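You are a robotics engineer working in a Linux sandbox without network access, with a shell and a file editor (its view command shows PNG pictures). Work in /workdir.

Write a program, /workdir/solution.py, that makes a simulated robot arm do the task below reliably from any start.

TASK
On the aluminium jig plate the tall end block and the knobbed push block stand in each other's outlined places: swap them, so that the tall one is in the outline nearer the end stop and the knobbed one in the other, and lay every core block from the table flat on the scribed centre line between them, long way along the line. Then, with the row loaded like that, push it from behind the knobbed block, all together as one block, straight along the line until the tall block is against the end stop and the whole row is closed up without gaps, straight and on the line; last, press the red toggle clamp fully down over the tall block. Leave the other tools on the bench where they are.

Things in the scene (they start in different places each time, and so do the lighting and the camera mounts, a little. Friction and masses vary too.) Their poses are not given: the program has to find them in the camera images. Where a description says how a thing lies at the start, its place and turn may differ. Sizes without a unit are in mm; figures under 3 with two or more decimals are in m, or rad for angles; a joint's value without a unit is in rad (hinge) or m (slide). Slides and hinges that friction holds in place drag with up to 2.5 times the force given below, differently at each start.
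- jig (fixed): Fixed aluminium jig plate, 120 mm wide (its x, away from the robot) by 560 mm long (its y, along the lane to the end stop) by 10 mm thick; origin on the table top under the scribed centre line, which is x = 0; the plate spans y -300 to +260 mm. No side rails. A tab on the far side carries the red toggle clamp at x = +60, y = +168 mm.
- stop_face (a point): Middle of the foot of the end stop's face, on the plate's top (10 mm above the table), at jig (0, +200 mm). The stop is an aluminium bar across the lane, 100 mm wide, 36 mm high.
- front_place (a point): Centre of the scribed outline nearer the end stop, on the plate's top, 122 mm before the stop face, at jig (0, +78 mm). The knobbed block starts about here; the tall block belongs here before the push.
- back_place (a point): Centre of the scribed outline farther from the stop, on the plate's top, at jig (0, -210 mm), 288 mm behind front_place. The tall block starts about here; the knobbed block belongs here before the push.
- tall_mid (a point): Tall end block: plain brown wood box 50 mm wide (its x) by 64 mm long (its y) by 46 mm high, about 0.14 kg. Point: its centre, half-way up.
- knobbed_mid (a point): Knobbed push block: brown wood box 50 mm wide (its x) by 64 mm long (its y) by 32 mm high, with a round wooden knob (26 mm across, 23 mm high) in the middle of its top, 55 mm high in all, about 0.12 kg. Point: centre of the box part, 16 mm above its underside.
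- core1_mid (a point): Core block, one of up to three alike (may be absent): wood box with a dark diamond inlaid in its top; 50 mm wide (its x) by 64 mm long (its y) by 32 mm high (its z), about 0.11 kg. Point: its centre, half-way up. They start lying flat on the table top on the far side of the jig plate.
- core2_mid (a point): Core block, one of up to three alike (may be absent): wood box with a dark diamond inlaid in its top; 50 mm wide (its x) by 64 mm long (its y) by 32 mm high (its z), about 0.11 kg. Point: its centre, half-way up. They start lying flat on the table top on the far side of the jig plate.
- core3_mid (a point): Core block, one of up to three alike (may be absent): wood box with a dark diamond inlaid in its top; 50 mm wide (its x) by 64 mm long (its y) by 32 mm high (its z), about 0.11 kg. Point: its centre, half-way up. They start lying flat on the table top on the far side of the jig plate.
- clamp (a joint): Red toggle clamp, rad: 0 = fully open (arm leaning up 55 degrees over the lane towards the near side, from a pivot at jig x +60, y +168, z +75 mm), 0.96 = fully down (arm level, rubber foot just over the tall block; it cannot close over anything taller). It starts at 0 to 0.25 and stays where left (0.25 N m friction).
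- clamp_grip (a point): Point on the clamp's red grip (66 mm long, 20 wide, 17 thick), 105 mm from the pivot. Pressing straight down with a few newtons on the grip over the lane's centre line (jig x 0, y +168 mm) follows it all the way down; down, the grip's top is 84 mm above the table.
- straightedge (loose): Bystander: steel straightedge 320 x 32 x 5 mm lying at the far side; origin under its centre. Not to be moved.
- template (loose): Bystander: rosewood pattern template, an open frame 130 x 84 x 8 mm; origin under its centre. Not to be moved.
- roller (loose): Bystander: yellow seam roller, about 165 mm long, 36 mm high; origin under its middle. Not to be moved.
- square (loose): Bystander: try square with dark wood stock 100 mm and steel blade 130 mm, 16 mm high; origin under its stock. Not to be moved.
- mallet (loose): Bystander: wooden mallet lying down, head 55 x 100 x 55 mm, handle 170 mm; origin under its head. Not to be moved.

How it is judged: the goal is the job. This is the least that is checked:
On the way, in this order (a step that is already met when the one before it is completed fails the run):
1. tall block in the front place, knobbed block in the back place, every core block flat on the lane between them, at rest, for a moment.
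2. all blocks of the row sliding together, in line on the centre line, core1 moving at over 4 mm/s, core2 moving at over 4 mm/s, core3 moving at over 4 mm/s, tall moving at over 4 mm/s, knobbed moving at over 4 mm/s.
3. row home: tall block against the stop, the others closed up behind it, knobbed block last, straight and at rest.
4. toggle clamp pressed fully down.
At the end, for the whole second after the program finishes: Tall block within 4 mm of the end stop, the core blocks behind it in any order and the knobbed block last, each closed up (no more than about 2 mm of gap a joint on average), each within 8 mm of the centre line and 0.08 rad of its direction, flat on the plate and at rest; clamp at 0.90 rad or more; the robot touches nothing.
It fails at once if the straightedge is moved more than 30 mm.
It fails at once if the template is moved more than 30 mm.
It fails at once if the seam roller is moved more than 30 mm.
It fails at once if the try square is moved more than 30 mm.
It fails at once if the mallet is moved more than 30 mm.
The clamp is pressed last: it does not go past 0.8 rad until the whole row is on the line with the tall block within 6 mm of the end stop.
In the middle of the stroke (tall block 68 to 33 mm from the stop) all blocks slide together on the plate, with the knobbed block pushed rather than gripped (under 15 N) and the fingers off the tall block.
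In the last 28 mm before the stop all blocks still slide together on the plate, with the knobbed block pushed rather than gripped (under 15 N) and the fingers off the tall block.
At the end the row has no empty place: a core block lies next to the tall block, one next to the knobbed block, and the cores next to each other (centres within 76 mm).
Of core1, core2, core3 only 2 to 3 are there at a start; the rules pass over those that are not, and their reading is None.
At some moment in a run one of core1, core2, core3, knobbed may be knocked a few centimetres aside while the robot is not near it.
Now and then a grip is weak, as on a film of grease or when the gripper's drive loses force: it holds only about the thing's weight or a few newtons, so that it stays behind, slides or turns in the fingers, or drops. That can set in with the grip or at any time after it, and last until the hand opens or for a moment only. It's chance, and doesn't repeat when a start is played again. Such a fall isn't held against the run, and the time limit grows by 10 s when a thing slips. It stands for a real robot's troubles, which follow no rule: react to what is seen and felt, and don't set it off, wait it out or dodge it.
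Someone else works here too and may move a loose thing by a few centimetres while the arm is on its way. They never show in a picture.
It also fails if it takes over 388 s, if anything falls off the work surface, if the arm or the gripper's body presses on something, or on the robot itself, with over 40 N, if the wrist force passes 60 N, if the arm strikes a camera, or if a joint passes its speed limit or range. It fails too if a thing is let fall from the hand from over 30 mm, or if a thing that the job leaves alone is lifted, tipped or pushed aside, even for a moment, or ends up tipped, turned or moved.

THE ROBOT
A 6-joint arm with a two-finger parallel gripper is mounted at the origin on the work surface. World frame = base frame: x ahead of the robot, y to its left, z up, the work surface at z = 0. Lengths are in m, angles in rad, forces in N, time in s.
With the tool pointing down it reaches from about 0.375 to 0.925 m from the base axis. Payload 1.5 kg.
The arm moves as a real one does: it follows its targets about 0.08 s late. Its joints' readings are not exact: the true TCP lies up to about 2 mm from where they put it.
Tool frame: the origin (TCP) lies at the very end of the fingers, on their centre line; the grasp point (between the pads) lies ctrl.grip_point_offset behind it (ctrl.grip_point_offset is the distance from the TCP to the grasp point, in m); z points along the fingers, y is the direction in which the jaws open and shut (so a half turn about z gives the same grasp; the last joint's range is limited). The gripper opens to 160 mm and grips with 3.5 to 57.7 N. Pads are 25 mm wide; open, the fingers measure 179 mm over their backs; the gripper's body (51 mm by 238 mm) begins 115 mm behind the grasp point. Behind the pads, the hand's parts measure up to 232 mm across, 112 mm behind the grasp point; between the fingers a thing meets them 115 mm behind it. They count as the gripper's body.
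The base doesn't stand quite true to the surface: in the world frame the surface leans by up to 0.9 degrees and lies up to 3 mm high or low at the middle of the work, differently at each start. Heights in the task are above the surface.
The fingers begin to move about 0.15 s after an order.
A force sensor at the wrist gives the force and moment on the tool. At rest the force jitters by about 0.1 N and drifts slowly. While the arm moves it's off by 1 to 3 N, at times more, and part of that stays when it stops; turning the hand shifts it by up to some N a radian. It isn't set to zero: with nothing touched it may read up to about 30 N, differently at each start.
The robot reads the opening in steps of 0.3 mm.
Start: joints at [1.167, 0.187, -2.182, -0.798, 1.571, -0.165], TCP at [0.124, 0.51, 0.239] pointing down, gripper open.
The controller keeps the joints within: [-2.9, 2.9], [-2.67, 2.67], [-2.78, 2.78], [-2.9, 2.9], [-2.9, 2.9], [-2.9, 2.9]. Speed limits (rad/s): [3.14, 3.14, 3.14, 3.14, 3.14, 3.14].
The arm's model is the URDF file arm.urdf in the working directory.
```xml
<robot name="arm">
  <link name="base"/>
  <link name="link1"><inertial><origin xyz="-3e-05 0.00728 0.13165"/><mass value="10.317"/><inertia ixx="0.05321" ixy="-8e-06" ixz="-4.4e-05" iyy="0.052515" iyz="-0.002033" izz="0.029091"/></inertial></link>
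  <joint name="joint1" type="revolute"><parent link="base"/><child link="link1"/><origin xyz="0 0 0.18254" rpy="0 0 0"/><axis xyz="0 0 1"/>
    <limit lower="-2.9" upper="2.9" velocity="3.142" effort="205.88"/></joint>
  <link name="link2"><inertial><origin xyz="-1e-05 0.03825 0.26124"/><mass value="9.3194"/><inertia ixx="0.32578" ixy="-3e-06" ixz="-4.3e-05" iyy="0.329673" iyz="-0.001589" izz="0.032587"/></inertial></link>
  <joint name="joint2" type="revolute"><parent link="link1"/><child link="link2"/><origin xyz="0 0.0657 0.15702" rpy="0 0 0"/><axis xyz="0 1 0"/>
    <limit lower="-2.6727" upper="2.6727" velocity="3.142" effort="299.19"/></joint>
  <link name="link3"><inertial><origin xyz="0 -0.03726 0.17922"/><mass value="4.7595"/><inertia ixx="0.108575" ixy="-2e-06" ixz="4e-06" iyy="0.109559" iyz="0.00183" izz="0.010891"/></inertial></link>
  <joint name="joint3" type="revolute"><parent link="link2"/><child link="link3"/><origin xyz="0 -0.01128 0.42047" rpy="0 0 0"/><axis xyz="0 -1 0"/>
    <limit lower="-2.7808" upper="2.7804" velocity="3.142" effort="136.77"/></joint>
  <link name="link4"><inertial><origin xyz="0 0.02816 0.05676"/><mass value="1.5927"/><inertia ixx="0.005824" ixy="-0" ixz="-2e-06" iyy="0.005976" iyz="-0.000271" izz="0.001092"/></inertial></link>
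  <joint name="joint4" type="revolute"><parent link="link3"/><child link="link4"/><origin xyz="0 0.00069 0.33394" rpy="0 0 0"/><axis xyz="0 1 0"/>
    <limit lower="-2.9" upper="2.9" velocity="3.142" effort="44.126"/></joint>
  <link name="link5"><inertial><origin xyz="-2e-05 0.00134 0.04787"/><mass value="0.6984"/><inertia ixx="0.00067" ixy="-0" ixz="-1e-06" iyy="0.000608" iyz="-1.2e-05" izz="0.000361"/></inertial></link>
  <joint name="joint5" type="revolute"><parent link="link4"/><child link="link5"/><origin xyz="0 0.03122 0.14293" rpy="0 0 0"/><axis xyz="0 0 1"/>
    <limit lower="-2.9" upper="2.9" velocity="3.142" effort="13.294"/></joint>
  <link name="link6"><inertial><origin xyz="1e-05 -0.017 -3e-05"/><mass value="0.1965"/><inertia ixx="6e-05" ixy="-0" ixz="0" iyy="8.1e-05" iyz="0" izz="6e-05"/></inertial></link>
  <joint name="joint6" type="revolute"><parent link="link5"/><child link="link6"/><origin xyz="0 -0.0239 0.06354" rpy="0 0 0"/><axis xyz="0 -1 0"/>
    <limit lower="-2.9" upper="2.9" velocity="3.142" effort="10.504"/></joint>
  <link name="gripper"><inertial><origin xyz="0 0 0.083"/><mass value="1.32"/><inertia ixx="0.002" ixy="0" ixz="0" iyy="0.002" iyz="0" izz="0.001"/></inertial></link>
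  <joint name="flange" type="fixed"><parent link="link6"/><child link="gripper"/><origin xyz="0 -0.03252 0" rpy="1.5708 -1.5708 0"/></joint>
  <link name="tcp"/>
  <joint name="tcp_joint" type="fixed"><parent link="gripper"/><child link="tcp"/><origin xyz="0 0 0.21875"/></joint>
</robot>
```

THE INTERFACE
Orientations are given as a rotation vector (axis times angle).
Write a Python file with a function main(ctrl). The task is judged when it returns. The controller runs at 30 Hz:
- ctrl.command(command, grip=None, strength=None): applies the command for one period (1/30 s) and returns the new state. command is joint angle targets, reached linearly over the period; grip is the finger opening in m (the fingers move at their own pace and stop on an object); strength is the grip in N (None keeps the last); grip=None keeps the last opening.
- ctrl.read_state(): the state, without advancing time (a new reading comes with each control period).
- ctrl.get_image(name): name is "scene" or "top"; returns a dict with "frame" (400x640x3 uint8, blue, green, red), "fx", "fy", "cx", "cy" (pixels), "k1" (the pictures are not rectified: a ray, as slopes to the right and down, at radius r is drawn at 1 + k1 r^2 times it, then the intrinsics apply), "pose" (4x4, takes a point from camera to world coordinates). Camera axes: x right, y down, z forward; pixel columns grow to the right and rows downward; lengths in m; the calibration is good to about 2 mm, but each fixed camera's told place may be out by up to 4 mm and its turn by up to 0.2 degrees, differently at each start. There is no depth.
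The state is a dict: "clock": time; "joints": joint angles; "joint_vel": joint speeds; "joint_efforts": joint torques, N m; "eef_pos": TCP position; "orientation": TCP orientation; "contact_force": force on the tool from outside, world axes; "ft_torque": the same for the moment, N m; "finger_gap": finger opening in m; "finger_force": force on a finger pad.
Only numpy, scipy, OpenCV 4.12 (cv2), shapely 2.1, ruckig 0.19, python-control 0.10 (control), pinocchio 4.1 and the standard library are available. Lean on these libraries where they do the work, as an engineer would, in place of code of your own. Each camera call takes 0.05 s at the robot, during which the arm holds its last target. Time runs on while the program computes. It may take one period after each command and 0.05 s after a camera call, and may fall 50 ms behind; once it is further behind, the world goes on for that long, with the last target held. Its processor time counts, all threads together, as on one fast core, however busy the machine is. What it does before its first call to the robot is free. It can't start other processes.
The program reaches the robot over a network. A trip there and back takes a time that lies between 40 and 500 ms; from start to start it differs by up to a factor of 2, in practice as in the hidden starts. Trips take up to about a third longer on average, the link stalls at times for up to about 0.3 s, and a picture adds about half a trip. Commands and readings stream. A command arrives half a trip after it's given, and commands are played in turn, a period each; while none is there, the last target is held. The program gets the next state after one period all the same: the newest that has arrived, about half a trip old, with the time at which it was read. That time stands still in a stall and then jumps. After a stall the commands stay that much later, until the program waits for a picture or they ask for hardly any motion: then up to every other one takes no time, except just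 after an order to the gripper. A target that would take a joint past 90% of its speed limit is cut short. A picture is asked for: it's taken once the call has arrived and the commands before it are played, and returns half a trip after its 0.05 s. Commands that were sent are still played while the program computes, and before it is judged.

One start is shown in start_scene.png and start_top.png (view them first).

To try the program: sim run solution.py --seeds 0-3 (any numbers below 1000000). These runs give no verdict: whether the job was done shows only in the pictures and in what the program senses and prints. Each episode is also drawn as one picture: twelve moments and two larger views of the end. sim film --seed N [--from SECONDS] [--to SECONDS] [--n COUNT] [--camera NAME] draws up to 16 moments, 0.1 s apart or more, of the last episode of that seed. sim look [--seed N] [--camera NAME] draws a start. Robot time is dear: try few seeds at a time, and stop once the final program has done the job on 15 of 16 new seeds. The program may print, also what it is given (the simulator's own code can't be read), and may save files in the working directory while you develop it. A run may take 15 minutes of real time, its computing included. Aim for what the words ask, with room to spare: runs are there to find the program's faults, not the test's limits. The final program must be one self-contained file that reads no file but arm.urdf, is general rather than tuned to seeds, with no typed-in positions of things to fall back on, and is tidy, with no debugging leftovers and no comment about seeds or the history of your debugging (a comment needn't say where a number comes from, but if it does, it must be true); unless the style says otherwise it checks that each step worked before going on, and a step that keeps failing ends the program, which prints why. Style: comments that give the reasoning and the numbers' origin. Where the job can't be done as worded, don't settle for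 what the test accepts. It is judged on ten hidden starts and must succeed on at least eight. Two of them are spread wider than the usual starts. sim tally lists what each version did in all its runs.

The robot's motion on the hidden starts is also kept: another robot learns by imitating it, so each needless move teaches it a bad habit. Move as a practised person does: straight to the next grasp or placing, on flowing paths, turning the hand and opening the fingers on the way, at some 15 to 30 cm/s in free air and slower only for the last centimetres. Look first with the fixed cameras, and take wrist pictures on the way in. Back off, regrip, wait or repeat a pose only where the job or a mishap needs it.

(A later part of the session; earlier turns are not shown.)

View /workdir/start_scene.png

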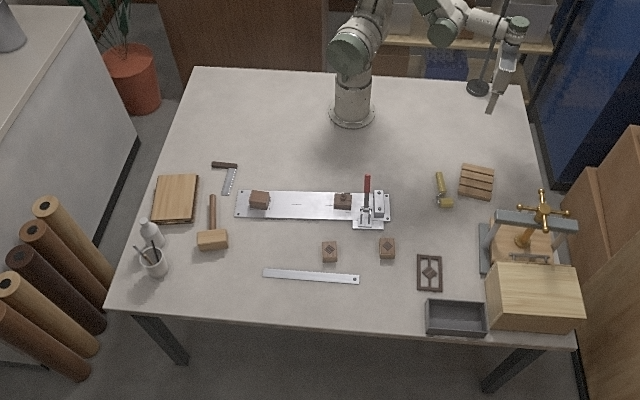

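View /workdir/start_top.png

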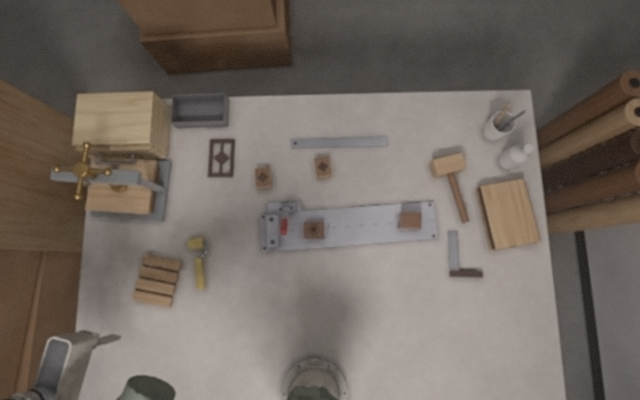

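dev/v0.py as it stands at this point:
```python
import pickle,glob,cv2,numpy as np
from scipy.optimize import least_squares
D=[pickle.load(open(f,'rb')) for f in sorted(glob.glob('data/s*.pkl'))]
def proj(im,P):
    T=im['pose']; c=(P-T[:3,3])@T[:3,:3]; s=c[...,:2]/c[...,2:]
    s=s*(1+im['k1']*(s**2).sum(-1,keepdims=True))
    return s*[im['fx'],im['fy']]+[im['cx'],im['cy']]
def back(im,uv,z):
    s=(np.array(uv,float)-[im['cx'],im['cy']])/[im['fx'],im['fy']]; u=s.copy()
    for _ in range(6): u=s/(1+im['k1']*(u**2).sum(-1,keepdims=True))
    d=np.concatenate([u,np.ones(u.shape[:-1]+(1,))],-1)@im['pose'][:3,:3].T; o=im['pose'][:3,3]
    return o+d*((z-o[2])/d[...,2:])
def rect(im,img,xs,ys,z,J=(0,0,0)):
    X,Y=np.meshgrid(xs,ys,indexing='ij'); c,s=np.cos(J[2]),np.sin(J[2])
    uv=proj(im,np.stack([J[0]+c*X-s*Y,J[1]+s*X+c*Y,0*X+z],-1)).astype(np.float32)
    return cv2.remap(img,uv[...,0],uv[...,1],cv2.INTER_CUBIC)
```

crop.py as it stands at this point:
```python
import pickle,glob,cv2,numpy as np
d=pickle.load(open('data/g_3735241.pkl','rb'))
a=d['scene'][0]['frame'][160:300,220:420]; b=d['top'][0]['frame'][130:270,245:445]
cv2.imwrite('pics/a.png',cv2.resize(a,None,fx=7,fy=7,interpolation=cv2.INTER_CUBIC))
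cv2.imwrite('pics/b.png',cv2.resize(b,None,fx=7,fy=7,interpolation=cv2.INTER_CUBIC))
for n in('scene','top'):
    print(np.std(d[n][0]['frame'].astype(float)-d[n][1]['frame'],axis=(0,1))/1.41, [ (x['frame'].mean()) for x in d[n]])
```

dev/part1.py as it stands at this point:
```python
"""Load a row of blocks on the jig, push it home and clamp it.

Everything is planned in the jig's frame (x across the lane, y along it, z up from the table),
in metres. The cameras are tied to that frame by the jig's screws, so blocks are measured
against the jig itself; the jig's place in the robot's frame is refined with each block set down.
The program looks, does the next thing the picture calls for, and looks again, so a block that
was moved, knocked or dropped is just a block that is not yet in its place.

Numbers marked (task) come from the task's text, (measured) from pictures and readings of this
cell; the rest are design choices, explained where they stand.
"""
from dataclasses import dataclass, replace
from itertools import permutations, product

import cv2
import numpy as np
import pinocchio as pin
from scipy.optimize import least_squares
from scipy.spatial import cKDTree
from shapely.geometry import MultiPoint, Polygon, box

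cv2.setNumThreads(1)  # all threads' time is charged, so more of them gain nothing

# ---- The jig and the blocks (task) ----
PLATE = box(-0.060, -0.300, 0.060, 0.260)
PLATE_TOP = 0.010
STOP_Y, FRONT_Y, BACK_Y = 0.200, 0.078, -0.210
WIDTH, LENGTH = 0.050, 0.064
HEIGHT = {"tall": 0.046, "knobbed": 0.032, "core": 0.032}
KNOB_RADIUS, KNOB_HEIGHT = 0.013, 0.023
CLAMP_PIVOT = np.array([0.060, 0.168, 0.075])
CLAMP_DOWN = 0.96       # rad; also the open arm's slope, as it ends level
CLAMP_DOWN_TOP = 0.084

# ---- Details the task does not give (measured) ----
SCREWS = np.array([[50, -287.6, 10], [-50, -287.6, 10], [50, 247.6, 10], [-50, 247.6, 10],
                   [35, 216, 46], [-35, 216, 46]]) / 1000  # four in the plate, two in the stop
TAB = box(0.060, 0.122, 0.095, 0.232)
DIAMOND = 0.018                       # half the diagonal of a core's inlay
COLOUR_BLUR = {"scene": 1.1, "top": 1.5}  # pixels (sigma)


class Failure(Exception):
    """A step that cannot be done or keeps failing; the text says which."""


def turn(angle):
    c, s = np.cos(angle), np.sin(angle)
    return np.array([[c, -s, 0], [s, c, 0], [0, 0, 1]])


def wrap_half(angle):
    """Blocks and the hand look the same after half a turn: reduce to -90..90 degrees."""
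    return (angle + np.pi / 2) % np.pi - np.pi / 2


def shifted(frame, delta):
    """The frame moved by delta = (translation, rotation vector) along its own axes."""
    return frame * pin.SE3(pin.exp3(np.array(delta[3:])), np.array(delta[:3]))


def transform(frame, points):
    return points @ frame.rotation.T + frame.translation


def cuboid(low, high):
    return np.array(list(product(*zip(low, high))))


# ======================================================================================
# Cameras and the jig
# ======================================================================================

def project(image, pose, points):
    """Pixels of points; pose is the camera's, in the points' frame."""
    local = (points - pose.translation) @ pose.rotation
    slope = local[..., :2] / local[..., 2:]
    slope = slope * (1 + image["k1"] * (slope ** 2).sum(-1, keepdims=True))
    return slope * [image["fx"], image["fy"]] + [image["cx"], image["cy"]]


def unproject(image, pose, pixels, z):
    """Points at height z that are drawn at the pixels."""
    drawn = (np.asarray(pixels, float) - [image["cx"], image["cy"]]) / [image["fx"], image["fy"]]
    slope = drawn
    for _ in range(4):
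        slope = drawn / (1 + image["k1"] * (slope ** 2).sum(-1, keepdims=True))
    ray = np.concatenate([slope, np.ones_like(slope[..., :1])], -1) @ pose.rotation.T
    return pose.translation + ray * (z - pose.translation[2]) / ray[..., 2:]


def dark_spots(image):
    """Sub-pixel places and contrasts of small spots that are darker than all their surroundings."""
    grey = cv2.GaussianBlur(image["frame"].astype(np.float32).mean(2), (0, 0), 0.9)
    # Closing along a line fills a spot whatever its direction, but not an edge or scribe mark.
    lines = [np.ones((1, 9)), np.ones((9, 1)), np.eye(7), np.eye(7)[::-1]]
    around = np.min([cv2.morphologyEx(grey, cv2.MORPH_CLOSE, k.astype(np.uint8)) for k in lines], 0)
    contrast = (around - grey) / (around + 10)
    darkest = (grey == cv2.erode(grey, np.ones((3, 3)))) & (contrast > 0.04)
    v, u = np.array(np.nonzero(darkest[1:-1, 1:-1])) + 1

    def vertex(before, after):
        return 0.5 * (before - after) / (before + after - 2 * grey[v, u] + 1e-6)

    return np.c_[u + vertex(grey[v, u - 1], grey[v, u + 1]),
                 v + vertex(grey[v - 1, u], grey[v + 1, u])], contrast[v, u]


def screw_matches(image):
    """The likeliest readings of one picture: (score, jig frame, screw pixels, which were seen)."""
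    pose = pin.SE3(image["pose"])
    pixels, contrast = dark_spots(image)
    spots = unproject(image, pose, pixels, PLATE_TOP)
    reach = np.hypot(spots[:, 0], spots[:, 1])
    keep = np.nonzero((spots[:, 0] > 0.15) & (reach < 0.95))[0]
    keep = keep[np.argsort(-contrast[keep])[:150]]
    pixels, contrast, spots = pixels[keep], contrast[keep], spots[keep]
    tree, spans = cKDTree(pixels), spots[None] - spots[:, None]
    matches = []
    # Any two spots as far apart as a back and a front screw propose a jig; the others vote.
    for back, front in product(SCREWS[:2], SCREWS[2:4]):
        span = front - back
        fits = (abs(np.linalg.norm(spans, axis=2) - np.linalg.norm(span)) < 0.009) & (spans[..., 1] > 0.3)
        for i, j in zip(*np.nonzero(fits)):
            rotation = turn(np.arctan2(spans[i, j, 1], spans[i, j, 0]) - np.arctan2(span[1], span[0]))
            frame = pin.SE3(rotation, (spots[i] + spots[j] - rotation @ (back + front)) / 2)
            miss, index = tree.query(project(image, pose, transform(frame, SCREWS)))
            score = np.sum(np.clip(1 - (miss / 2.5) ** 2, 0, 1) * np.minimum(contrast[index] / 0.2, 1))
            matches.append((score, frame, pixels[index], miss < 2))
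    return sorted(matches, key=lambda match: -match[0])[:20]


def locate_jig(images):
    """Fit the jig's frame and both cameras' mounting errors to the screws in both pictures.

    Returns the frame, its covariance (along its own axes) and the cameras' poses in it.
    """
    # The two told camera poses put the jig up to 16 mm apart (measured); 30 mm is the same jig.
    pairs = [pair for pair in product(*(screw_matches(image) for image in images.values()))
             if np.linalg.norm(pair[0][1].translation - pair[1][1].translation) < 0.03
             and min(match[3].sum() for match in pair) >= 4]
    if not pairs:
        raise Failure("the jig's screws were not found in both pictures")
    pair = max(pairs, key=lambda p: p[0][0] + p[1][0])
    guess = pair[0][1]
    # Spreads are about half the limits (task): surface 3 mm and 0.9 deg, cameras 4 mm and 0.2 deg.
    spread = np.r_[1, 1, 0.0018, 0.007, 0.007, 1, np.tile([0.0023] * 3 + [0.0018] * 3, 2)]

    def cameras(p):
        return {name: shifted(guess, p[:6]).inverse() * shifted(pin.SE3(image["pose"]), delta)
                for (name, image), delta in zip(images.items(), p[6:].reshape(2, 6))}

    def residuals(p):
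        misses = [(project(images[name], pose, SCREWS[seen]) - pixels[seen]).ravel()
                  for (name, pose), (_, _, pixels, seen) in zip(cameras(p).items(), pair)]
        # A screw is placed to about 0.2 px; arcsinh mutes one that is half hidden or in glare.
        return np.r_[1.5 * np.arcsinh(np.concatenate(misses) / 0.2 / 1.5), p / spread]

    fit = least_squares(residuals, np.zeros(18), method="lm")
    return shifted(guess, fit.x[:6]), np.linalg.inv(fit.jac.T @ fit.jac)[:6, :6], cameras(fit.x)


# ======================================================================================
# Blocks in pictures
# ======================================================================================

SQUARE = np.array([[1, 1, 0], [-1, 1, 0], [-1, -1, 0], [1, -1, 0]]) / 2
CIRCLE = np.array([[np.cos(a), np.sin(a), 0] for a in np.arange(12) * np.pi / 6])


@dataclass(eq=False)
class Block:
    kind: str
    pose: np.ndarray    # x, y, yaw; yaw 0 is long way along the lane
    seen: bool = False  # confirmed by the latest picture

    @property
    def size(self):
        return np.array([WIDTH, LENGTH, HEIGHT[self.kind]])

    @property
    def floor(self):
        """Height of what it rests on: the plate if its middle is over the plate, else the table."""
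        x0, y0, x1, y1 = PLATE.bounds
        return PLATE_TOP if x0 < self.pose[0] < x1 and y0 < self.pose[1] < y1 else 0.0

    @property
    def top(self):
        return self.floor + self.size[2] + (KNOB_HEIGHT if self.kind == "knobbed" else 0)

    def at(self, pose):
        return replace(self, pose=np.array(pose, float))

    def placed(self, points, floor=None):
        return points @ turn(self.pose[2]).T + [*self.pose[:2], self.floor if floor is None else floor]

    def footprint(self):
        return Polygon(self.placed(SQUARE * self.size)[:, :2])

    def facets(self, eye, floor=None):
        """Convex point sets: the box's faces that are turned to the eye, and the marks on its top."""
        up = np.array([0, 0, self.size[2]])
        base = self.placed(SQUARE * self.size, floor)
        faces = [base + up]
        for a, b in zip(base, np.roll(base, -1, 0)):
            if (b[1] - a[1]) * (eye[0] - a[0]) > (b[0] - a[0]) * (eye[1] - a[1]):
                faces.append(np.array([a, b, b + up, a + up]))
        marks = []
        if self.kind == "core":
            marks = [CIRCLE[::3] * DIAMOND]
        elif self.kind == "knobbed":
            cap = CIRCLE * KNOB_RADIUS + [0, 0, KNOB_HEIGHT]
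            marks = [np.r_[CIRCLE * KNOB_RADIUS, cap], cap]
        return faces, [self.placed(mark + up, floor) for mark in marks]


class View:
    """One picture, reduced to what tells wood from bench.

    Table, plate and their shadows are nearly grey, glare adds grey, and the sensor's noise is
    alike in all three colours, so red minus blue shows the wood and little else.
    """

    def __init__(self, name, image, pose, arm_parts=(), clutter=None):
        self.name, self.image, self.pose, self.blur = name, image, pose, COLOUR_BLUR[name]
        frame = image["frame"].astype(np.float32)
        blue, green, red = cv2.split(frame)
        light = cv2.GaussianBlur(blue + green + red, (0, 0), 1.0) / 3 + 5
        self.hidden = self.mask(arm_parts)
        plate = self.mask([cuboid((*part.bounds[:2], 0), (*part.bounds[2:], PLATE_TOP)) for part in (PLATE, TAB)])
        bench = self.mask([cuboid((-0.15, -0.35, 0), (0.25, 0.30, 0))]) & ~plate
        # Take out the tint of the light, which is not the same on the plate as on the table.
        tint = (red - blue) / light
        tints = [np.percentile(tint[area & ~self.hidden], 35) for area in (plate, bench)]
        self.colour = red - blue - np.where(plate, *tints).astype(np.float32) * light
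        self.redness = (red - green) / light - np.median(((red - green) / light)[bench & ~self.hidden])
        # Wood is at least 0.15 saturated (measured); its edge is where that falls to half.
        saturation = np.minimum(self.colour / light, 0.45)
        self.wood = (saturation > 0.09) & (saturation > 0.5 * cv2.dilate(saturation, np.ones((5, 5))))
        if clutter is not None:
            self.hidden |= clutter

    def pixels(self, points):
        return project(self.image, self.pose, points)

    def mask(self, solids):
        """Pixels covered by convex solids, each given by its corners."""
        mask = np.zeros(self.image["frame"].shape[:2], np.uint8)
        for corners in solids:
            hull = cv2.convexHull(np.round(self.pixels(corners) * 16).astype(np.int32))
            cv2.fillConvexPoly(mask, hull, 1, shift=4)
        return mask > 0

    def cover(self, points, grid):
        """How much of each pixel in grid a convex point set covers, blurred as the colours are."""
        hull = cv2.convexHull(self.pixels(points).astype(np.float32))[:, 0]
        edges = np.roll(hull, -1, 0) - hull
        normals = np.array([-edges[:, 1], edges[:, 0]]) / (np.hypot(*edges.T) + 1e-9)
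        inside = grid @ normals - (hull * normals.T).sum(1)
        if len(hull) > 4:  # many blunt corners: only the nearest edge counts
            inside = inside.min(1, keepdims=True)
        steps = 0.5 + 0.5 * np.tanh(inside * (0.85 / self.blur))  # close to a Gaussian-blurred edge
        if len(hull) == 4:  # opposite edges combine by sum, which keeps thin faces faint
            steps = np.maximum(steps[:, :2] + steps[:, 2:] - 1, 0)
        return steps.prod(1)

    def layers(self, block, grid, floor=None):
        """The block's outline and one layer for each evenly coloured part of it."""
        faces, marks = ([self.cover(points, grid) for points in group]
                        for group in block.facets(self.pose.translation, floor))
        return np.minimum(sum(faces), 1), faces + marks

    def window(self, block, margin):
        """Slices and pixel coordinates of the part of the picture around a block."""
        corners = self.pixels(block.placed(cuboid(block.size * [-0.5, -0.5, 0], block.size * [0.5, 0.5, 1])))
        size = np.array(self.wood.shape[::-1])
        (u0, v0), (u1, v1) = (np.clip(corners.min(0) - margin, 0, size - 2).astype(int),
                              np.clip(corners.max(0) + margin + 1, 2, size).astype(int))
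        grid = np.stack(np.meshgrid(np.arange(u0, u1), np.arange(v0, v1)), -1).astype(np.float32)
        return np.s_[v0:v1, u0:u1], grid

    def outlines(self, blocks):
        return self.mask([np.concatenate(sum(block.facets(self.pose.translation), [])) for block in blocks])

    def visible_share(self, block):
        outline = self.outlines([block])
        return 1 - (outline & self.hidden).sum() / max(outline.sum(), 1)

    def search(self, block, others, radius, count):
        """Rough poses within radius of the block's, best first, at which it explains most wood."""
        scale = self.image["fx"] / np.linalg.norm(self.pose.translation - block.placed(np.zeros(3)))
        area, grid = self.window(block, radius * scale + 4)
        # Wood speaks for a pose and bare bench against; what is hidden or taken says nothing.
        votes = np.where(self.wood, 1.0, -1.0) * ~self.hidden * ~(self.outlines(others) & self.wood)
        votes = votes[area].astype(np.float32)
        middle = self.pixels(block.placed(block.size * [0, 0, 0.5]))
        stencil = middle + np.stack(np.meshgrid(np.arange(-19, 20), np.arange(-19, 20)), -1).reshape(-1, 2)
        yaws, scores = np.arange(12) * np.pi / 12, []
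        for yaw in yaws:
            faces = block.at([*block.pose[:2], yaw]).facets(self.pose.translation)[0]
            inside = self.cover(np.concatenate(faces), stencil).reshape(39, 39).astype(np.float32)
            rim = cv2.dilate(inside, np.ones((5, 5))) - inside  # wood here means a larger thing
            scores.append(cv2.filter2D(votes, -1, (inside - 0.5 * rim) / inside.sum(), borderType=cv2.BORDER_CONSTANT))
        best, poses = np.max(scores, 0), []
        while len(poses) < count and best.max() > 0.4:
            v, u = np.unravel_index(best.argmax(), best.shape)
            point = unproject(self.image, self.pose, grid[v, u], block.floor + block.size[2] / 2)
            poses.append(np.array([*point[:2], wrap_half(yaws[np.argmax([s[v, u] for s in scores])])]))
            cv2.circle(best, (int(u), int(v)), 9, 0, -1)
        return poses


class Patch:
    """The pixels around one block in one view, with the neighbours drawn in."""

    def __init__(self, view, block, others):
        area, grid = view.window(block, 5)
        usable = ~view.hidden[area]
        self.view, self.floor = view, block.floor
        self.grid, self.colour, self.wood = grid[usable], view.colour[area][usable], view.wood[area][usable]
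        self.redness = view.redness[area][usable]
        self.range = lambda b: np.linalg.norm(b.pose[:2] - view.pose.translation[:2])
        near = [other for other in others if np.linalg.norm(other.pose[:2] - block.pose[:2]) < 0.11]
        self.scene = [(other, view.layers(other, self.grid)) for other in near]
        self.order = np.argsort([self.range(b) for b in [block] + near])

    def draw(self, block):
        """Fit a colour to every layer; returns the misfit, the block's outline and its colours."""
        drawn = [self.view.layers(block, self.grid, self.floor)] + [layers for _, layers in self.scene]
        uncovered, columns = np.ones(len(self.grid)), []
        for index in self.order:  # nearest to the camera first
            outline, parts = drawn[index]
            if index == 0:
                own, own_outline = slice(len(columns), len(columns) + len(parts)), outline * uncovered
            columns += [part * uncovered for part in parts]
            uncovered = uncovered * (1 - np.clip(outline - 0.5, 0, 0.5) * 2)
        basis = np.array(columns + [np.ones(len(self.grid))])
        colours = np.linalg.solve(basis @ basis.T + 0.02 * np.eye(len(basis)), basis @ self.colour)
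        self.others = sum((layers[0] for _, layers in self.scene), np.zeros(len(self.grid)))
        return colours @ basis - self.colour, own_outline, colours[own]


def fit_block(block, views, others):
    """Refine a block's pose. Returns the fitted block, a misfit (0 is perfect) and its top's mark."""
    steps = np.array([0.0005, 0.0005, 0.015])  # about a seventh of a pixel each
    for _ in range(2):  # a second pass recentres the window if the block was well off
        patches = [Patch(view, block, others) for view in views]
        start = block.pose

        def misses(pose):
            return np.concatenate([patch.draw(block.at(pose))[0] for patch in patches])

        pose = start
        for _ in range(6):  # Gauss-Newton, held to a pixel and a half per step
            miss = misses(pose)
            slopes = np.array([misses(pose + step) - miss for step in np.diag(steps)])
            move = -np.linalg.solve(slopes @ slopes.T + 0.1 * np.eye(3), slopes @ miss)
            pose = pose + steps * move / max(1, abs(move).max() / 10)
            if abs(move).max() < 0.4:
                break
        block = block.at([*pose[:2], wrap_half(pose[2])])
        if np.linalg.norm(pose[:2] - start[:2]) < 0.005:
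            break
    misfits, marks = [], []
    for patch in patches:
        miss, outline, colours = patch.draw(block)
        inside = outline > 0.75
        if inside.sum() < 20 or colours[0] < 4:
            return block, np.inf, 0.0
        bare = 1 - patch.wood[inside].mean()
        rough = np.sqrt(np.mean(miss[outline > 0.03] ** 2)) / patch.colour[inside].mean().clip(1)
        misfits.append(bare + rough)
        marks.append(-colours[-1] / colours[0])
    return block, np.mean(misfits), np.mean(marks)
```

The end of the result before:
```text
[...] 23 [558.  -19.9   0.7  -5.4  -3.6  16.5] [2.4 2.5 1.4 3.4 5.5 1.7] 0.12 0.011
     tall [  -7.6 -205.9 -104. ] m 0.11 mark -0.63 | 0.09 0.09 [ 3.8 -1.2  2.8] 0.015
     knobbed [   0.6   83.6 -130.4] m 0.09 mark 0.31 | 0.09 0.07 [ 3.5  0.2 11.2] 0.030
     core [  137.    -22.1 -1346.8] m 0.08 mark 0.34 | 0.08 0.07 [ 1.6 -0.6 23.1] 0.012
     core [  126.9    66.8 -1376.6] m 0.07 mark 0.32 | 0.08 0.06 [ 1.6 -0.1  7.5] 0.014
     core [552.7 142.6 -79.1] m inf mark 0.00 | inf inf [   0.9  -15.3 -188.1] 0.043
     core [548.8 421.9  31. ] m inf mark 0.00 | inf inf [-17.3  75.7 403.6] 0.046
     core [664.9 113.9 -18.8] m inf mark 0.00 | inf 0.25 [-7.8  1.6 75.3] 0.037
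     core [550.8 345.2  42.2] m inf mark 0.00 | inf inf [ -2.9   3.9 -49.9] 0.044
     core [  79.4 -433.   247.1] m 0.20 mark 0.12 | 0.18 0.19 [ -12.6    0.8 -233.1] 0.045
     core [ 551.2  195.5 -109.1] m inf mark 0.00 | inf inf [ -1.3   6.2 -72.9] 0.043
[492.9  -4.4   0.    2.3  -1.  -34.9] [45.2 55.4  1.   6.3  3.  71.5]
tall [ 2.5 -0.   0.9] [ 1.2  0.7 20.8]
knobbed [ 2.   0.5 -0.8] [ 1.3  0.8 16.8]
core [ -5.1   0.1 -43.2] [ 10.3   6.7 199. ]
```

```bash
cd /workdir; cat > dev/t2.py <<'E'
import sys,time; sys.path.insert(0,'dev')
from part1 import *
import pickle,glob
D=[pickle.load(open(f,'rb')) for f in sorted(glob.glob('data/s*.pkl'))]
rows=[]
for k in (0,4,11,12,14,15):
    d=D[k]; ims={n:d[n] for n in('scene','top')}
    T,P,cams=locate_jig(ims); V=[View(n,ims[n],cams[n]) for n in ims]
    b=Block('tall',np.array((0,BACK_Y,0.))); f,m,mk=fit_block(b.at(V[1].search(b,[],.04,1)[0]),V[1:],[])
    r=[]
    for v in V:
        c=v.pixels(f.placed(f.size*[0,0,.5])).round().astype(int); sl=np.s_[c[1]-15:c[1]+15,c[0]-15:c[0]+15]
        for img in (v.image['frame'][sl],np.repeat(np.clip(v.colour[sl]*3.5+40,0,255).astype(np.uint8)[...,None],3,2),np.repeat(np.clip(v.redness[sl]*500+40,0,255).astype(np.uint8)[...,None],3,2)):
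            I=cv2.resize(img,None,fx=9,fy=9,interpolation=cv2.INTER_NEAREST)
            for face in f.facets(v.pose.translation)[0]:
                cv2.polylines(I,[((v.pixels(face)-c+15.5)*9).astype(np.int32)],True,(0,255,0))
            r.append(I)
    rows.append(np.hstack(r))
    v=V[0]; c=v.pixels(f.placed(f.size*[0,0,.5])).round().astype(int)
    print(k,v.colour[c[1]-14:c[1]+15,c[0]].round().astype(int)); print('  ',v.image['frame'][c[1]-14:c[1]+15,c[0],1])
cv2.imwrite('pics/a.png',np.vstack(rows))
E
python dev/t2.py
```

View /workdir/pics/a.png

```text
0 [ 0  1  2  5 13 21 29 36 41 43 43 44 44 44 42 41 39 35 32 28 25 23 21 17
 14 11  7  5  4]
   [151 152 149 152 138 100  91  92  93  94  86  88 100  94  94  81  98  92
  73  74  70  74  75  63  54  61  69  90 113]
4 [ 0 -1 -1 -2  0  0 16 21 25 27 28 28 28 28 27 26 24 22 19 17 16 14 12 10
  7  6  5  5  4]
   [173 174 167 161 255 255 200 132 130 145 126 133 142 141 134 149 118  93
  97 102  97 100  87  84 163 186 190 195 199]
11 [-2 -3 -3  5 -3 -2 29 40 47 51 53 54 54 54 52 51 49 45 43 40 36 32 25 18
 11  6  3  3  3]
   [197 196 180 239 255 255  74  92  96  92  96 104 103 103 103 107 105  45
  52  59  55  48  34  43 207 184 165 165 182]
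12 [ 0  1  2  5  9 16 25 30 35 36 36 35 34 33 31 30 28 26 24 22 22 20 18 15
 11  9  8  7  7]
   [158 157 164 156 115 117 108 103 105 106 108 107 105 103  94 101 111 104
  96  95 100  97  91  91  97 109 107 109 108]
14 [ 0  0 -1  5  9 15 22 30 35 38 38 39 38 39 39 38 36 36 34 33 32 29 25 19
 13  9  6  4  3]
   [163 163 159 137 141 143 100  97 101 106 102 101 101 105 106 109 104  98
 103 103  99  97  93  84 114 129 134 133 137]
15 [ 0  1  2  5 12 21 33 42 48 51 52 52 52 52 51 51 50 47 44 42 39 37 32 26
 19 13  9  8  7]
   [164 165 163 165 158 112  90  93  98  87  88  94  94  96  98  99 104  94
  78  90  85  82  71  69  76  90  97 104 105]
```

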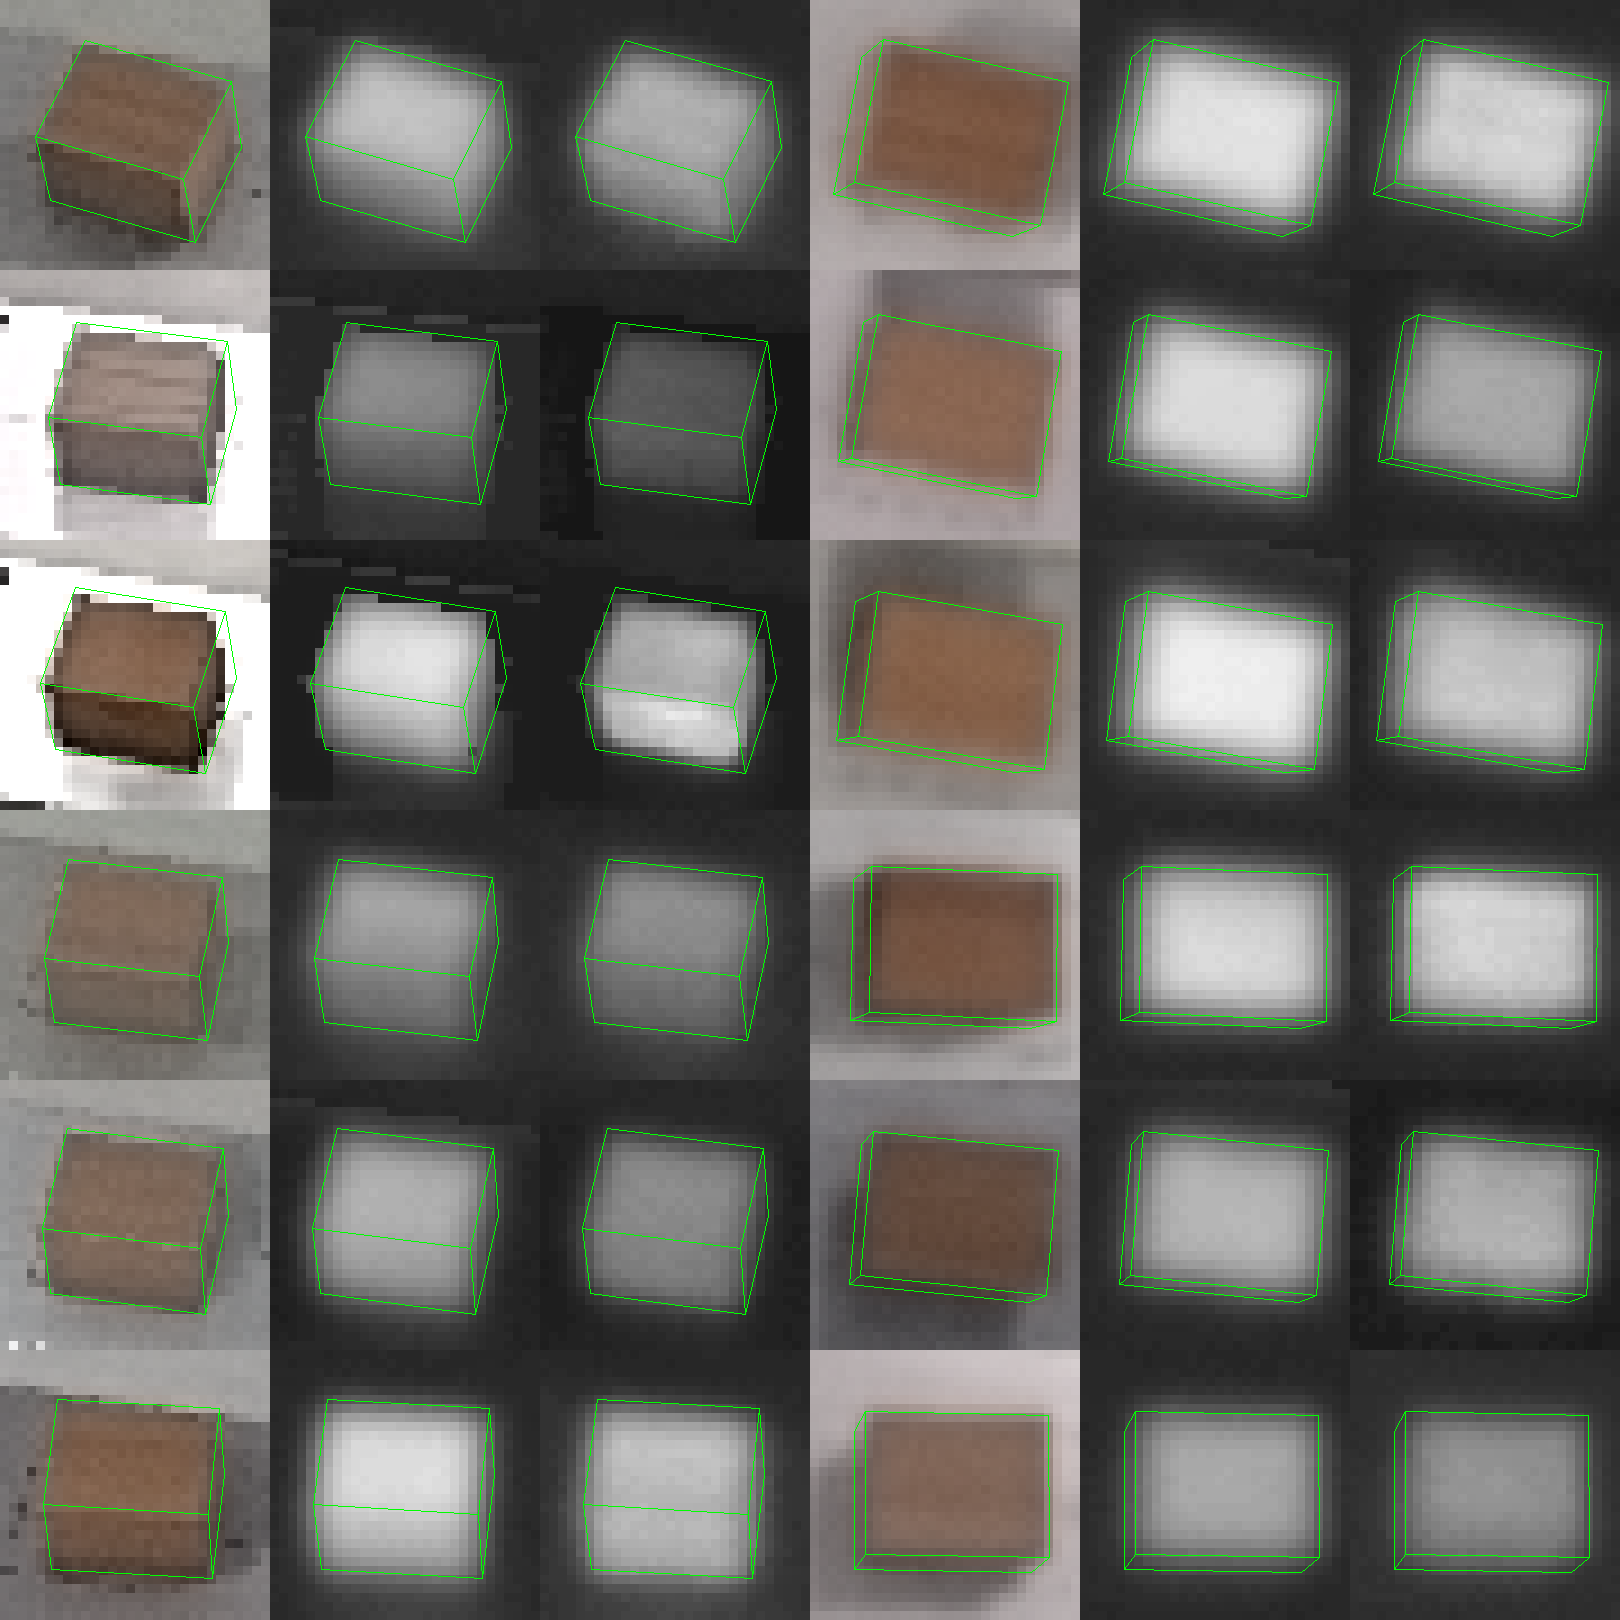

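```bash
cd /workdir; python - <<'E'
s=open('dev/part1.py').read()
s=s.replace('''        faces, marks = ([self.cover(points, grid) for points in group]
                        for group in block.facets(self.pose.translation, floor))
        return np.minimum(sum(faces), 1), faces + marks
''','''        faces, marks = block.facets(self.pose.translation, floor)
        # The bench reflects a little of each side, as if the side went on below it.
        mirrored = [side * [1, 1, -1] + [0, 0, 2 * side[0, 2]] for side in faces[1:]]
        layers = [self.cover(points, grid) for points in faces + mirrored + marks]
        return np.minimum(sum(layers[:len(faces)]), 1), layers
''')
s=s.replace("usable = ~view.hidden[area]","usable = ~(view.hidden[area] | view.glare[area])")
s=s.replace("        self.hidden = self.mask(arm_parts)\n","        self.hidden = self.mask(arm_parts)\n        self.glare = red > 250  # clipped, so its colour is lost\n")
s=s.replace("area & ~self.hidden], 35)","area & ~self.hidden], 35)")
s=s.replace("(inside - 0.5 * rim)","(inside - rim)")
open('dev/part1.py','w').write(s)
E
cat > dev/t3.py <<'E'
import sys,time; sys.path.insert(0,'dev')
from part1 import *
import part1,pickle,glob
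np.set_printoptions(precision=1,suppress=True,linewidth=200)
D=[pickle.load(open(f,'rb')) for f in sorted(glob.glob('data/s*.pkl'))]
S=[]
for k,d in enumerate(D):
    ims={n:d[n] for n in('scene','top')}
    T,P,cams=locate_jig(ims); V=[View(n,ims[n],cams[n]) for n in ims]; B=[]
    for kind,p,r,c in(('tall',(0,BACK_Y,0),.04,1),('knobbed',(0,FRONT_Y,0),.04,1),('core',(.17,0,0),.35,9)):
        b=Block(kind,np.array(p,float))
        for q in V[1].search(b,[],r,c):
            if kind=='core' and not .04<q[0]<.35: continue
            f,m,mk=fit_block(b.at(q),V,[])
            if m<.17 and (kind!='core' or mk>.18): B.append(f)
    print(len(B),end=' '); S.append((V,B))
for bs,bt in((1.1,1.5),(1.4,1.3),(1.7,1.7),(2,1.9),(2.3,2.1)):
    DF=[]
    for V,B in S:
        V[0].blur,V[1].blur=bs,bt
        for f in B:
            o=[x for x in B if x is not f]; a=fit_block(f,V[:1],o); c=fit_block(f,V[1:],o); DF.append((f.kind,np.r_[(a[0].pose-c[0].pose)*1000,a[1]*1000,c[1]*1000,a[2]*100,c[2]*100]))
    print(bs,bt)
    for kind in HEIGHT:
        x=np.array([d for k,d in DF if k==kind]); print('  ',kind,x.mean(0),x.std(0),abs(x).max(0))
E
OMP_NUM_THREADS=1 python dev/t3.py
```

```text
4 4 4 5 5 4 4 4 4 5 5 4 5 4 4 4 4 4 4 4 5 5 5 4 1.1 1.5
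   tall [  2.   -0.1  -1.2 109.1  62.   -5.7 -46.1] [ 1.   0.8 17.6 36.3 17.5  5.9 47.8] [  3.6   2.4  55.9 225.2 106.2  16.9 125.4]
   knobbed [  1.5   0.5  -2.8 111.4  67.4  19.6  27.9] [ 1.2  0.8 18.2 30.4  8.3 13.6 64.1] [  3.5   2.7  36.4 216.3  82.7  35.6 137.2]
   core [ 1.9  0.3 -4.2 82.1 53.7 35.2 33.8] [ 0.9  0.7 15.1 12.4  4.7  8.9  6.7] [  3.7   2.1  50.5 130.4  67.9  55.1  46.7]
1.4 1.3
   tall [  1.9   0.1   3.7  74.7  85.1  -5.1 -52.1] [ 0.9  0.7 19.2 27.4 21.8  5.9 51.9] [  3.5   2.5  49.8 171.6 133.6  16.7 167.9]
   knobbed [ 1.3  0.3 -9.5 80.1 82.5 14.7 30.3] [ 1.2  0.8 15.9 18.7 11.7 15.6 58. ] [  3.2   2.7  44.3 137.8 105.6  33.7 133.5]
   core [ 1.9  0.3 -4.4 57.8 68.1 42.5 29.3] [ 0.9  0.7 13.4 11.9  5.9  9.2  6.5] [  3.7   1.8  52.4 117.5  81.9  62.8  42.1]
1.7 1.7
   tall [  2.2   0.   10.8  54.9  44.3  -4.7 -38. ] [ 0.9  0.7 22.6 20.3 13.8  5.9 42.7] [  3.8   2.4  57.6 120.8  81.8  16.6 108.5]
   knobbed [ 1.6  0.5 -8.6 61.2 56.6  8.6 24.7] [ 1.2  0.9 17.2 15.6  7.4 17.6 68.9] [  3.6   3.1  46.2 100.1  74.1  41.4 137.8]
   core [ 2.6  0.4 -0.2 43.4 42.4 50.7 38.6] [ 0.9  0.8 13.3 13.2  4.2  9.6  6.9] [  4.1   2.1  31.4 115.7  58.   71.1  51.6]
2 1.9
   tall [  2.4   0.   17.8  45.7  30.   -4.3 -28.2] [ 1.   0.8 25.8 14.7  9.   6.  36.9] [ 4.1  2.5 76.3 86.7 57.1 16.6 92.9]
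   knobbed [ 1.8  0.6 -9.5 53.7 49.2  2.1 21.3] [ 1.3  1.  21.  14.8  6.9 19.1 72.5] [  3.9   3.4  49.5  85.   67.7  51.8 136.6]
   core [ 3.2  0.5  2.8 38.5 33.8 59.8 43.7] [ 1.   0.8 17.6 14.6  4.3  9.9  7. ] [  4.7   2.3  39.6 122.8  50.2  80.1  56.6]
2.3 2.1
   tall [  2.6   0.1  24.   46.4  21.6  -4.  -17.5] [ 1.   0.8 28.7 12.1  5.6  6.2 31. ] [ 4.3  2.5 90.2 69.9 39.2 16.6 73.9]
   knobbed [ 2.   0.7 -9.5 52.7 45.1 -4.2 18.1] [ 1.3  1.  24.  12.9  7.  19.9 74.9] [  4.1   3.7  52.1  77.2  62.7  59.6 144.4]
   core [ 3.8  0.6  5.9 41.2 28.3 69.4 49. ] [ 1.   0.9 22.9 15.   4.5 10.2  7.2] [  5.5   2.4  50.8 134.5  44.7  89.3  61.8]
```

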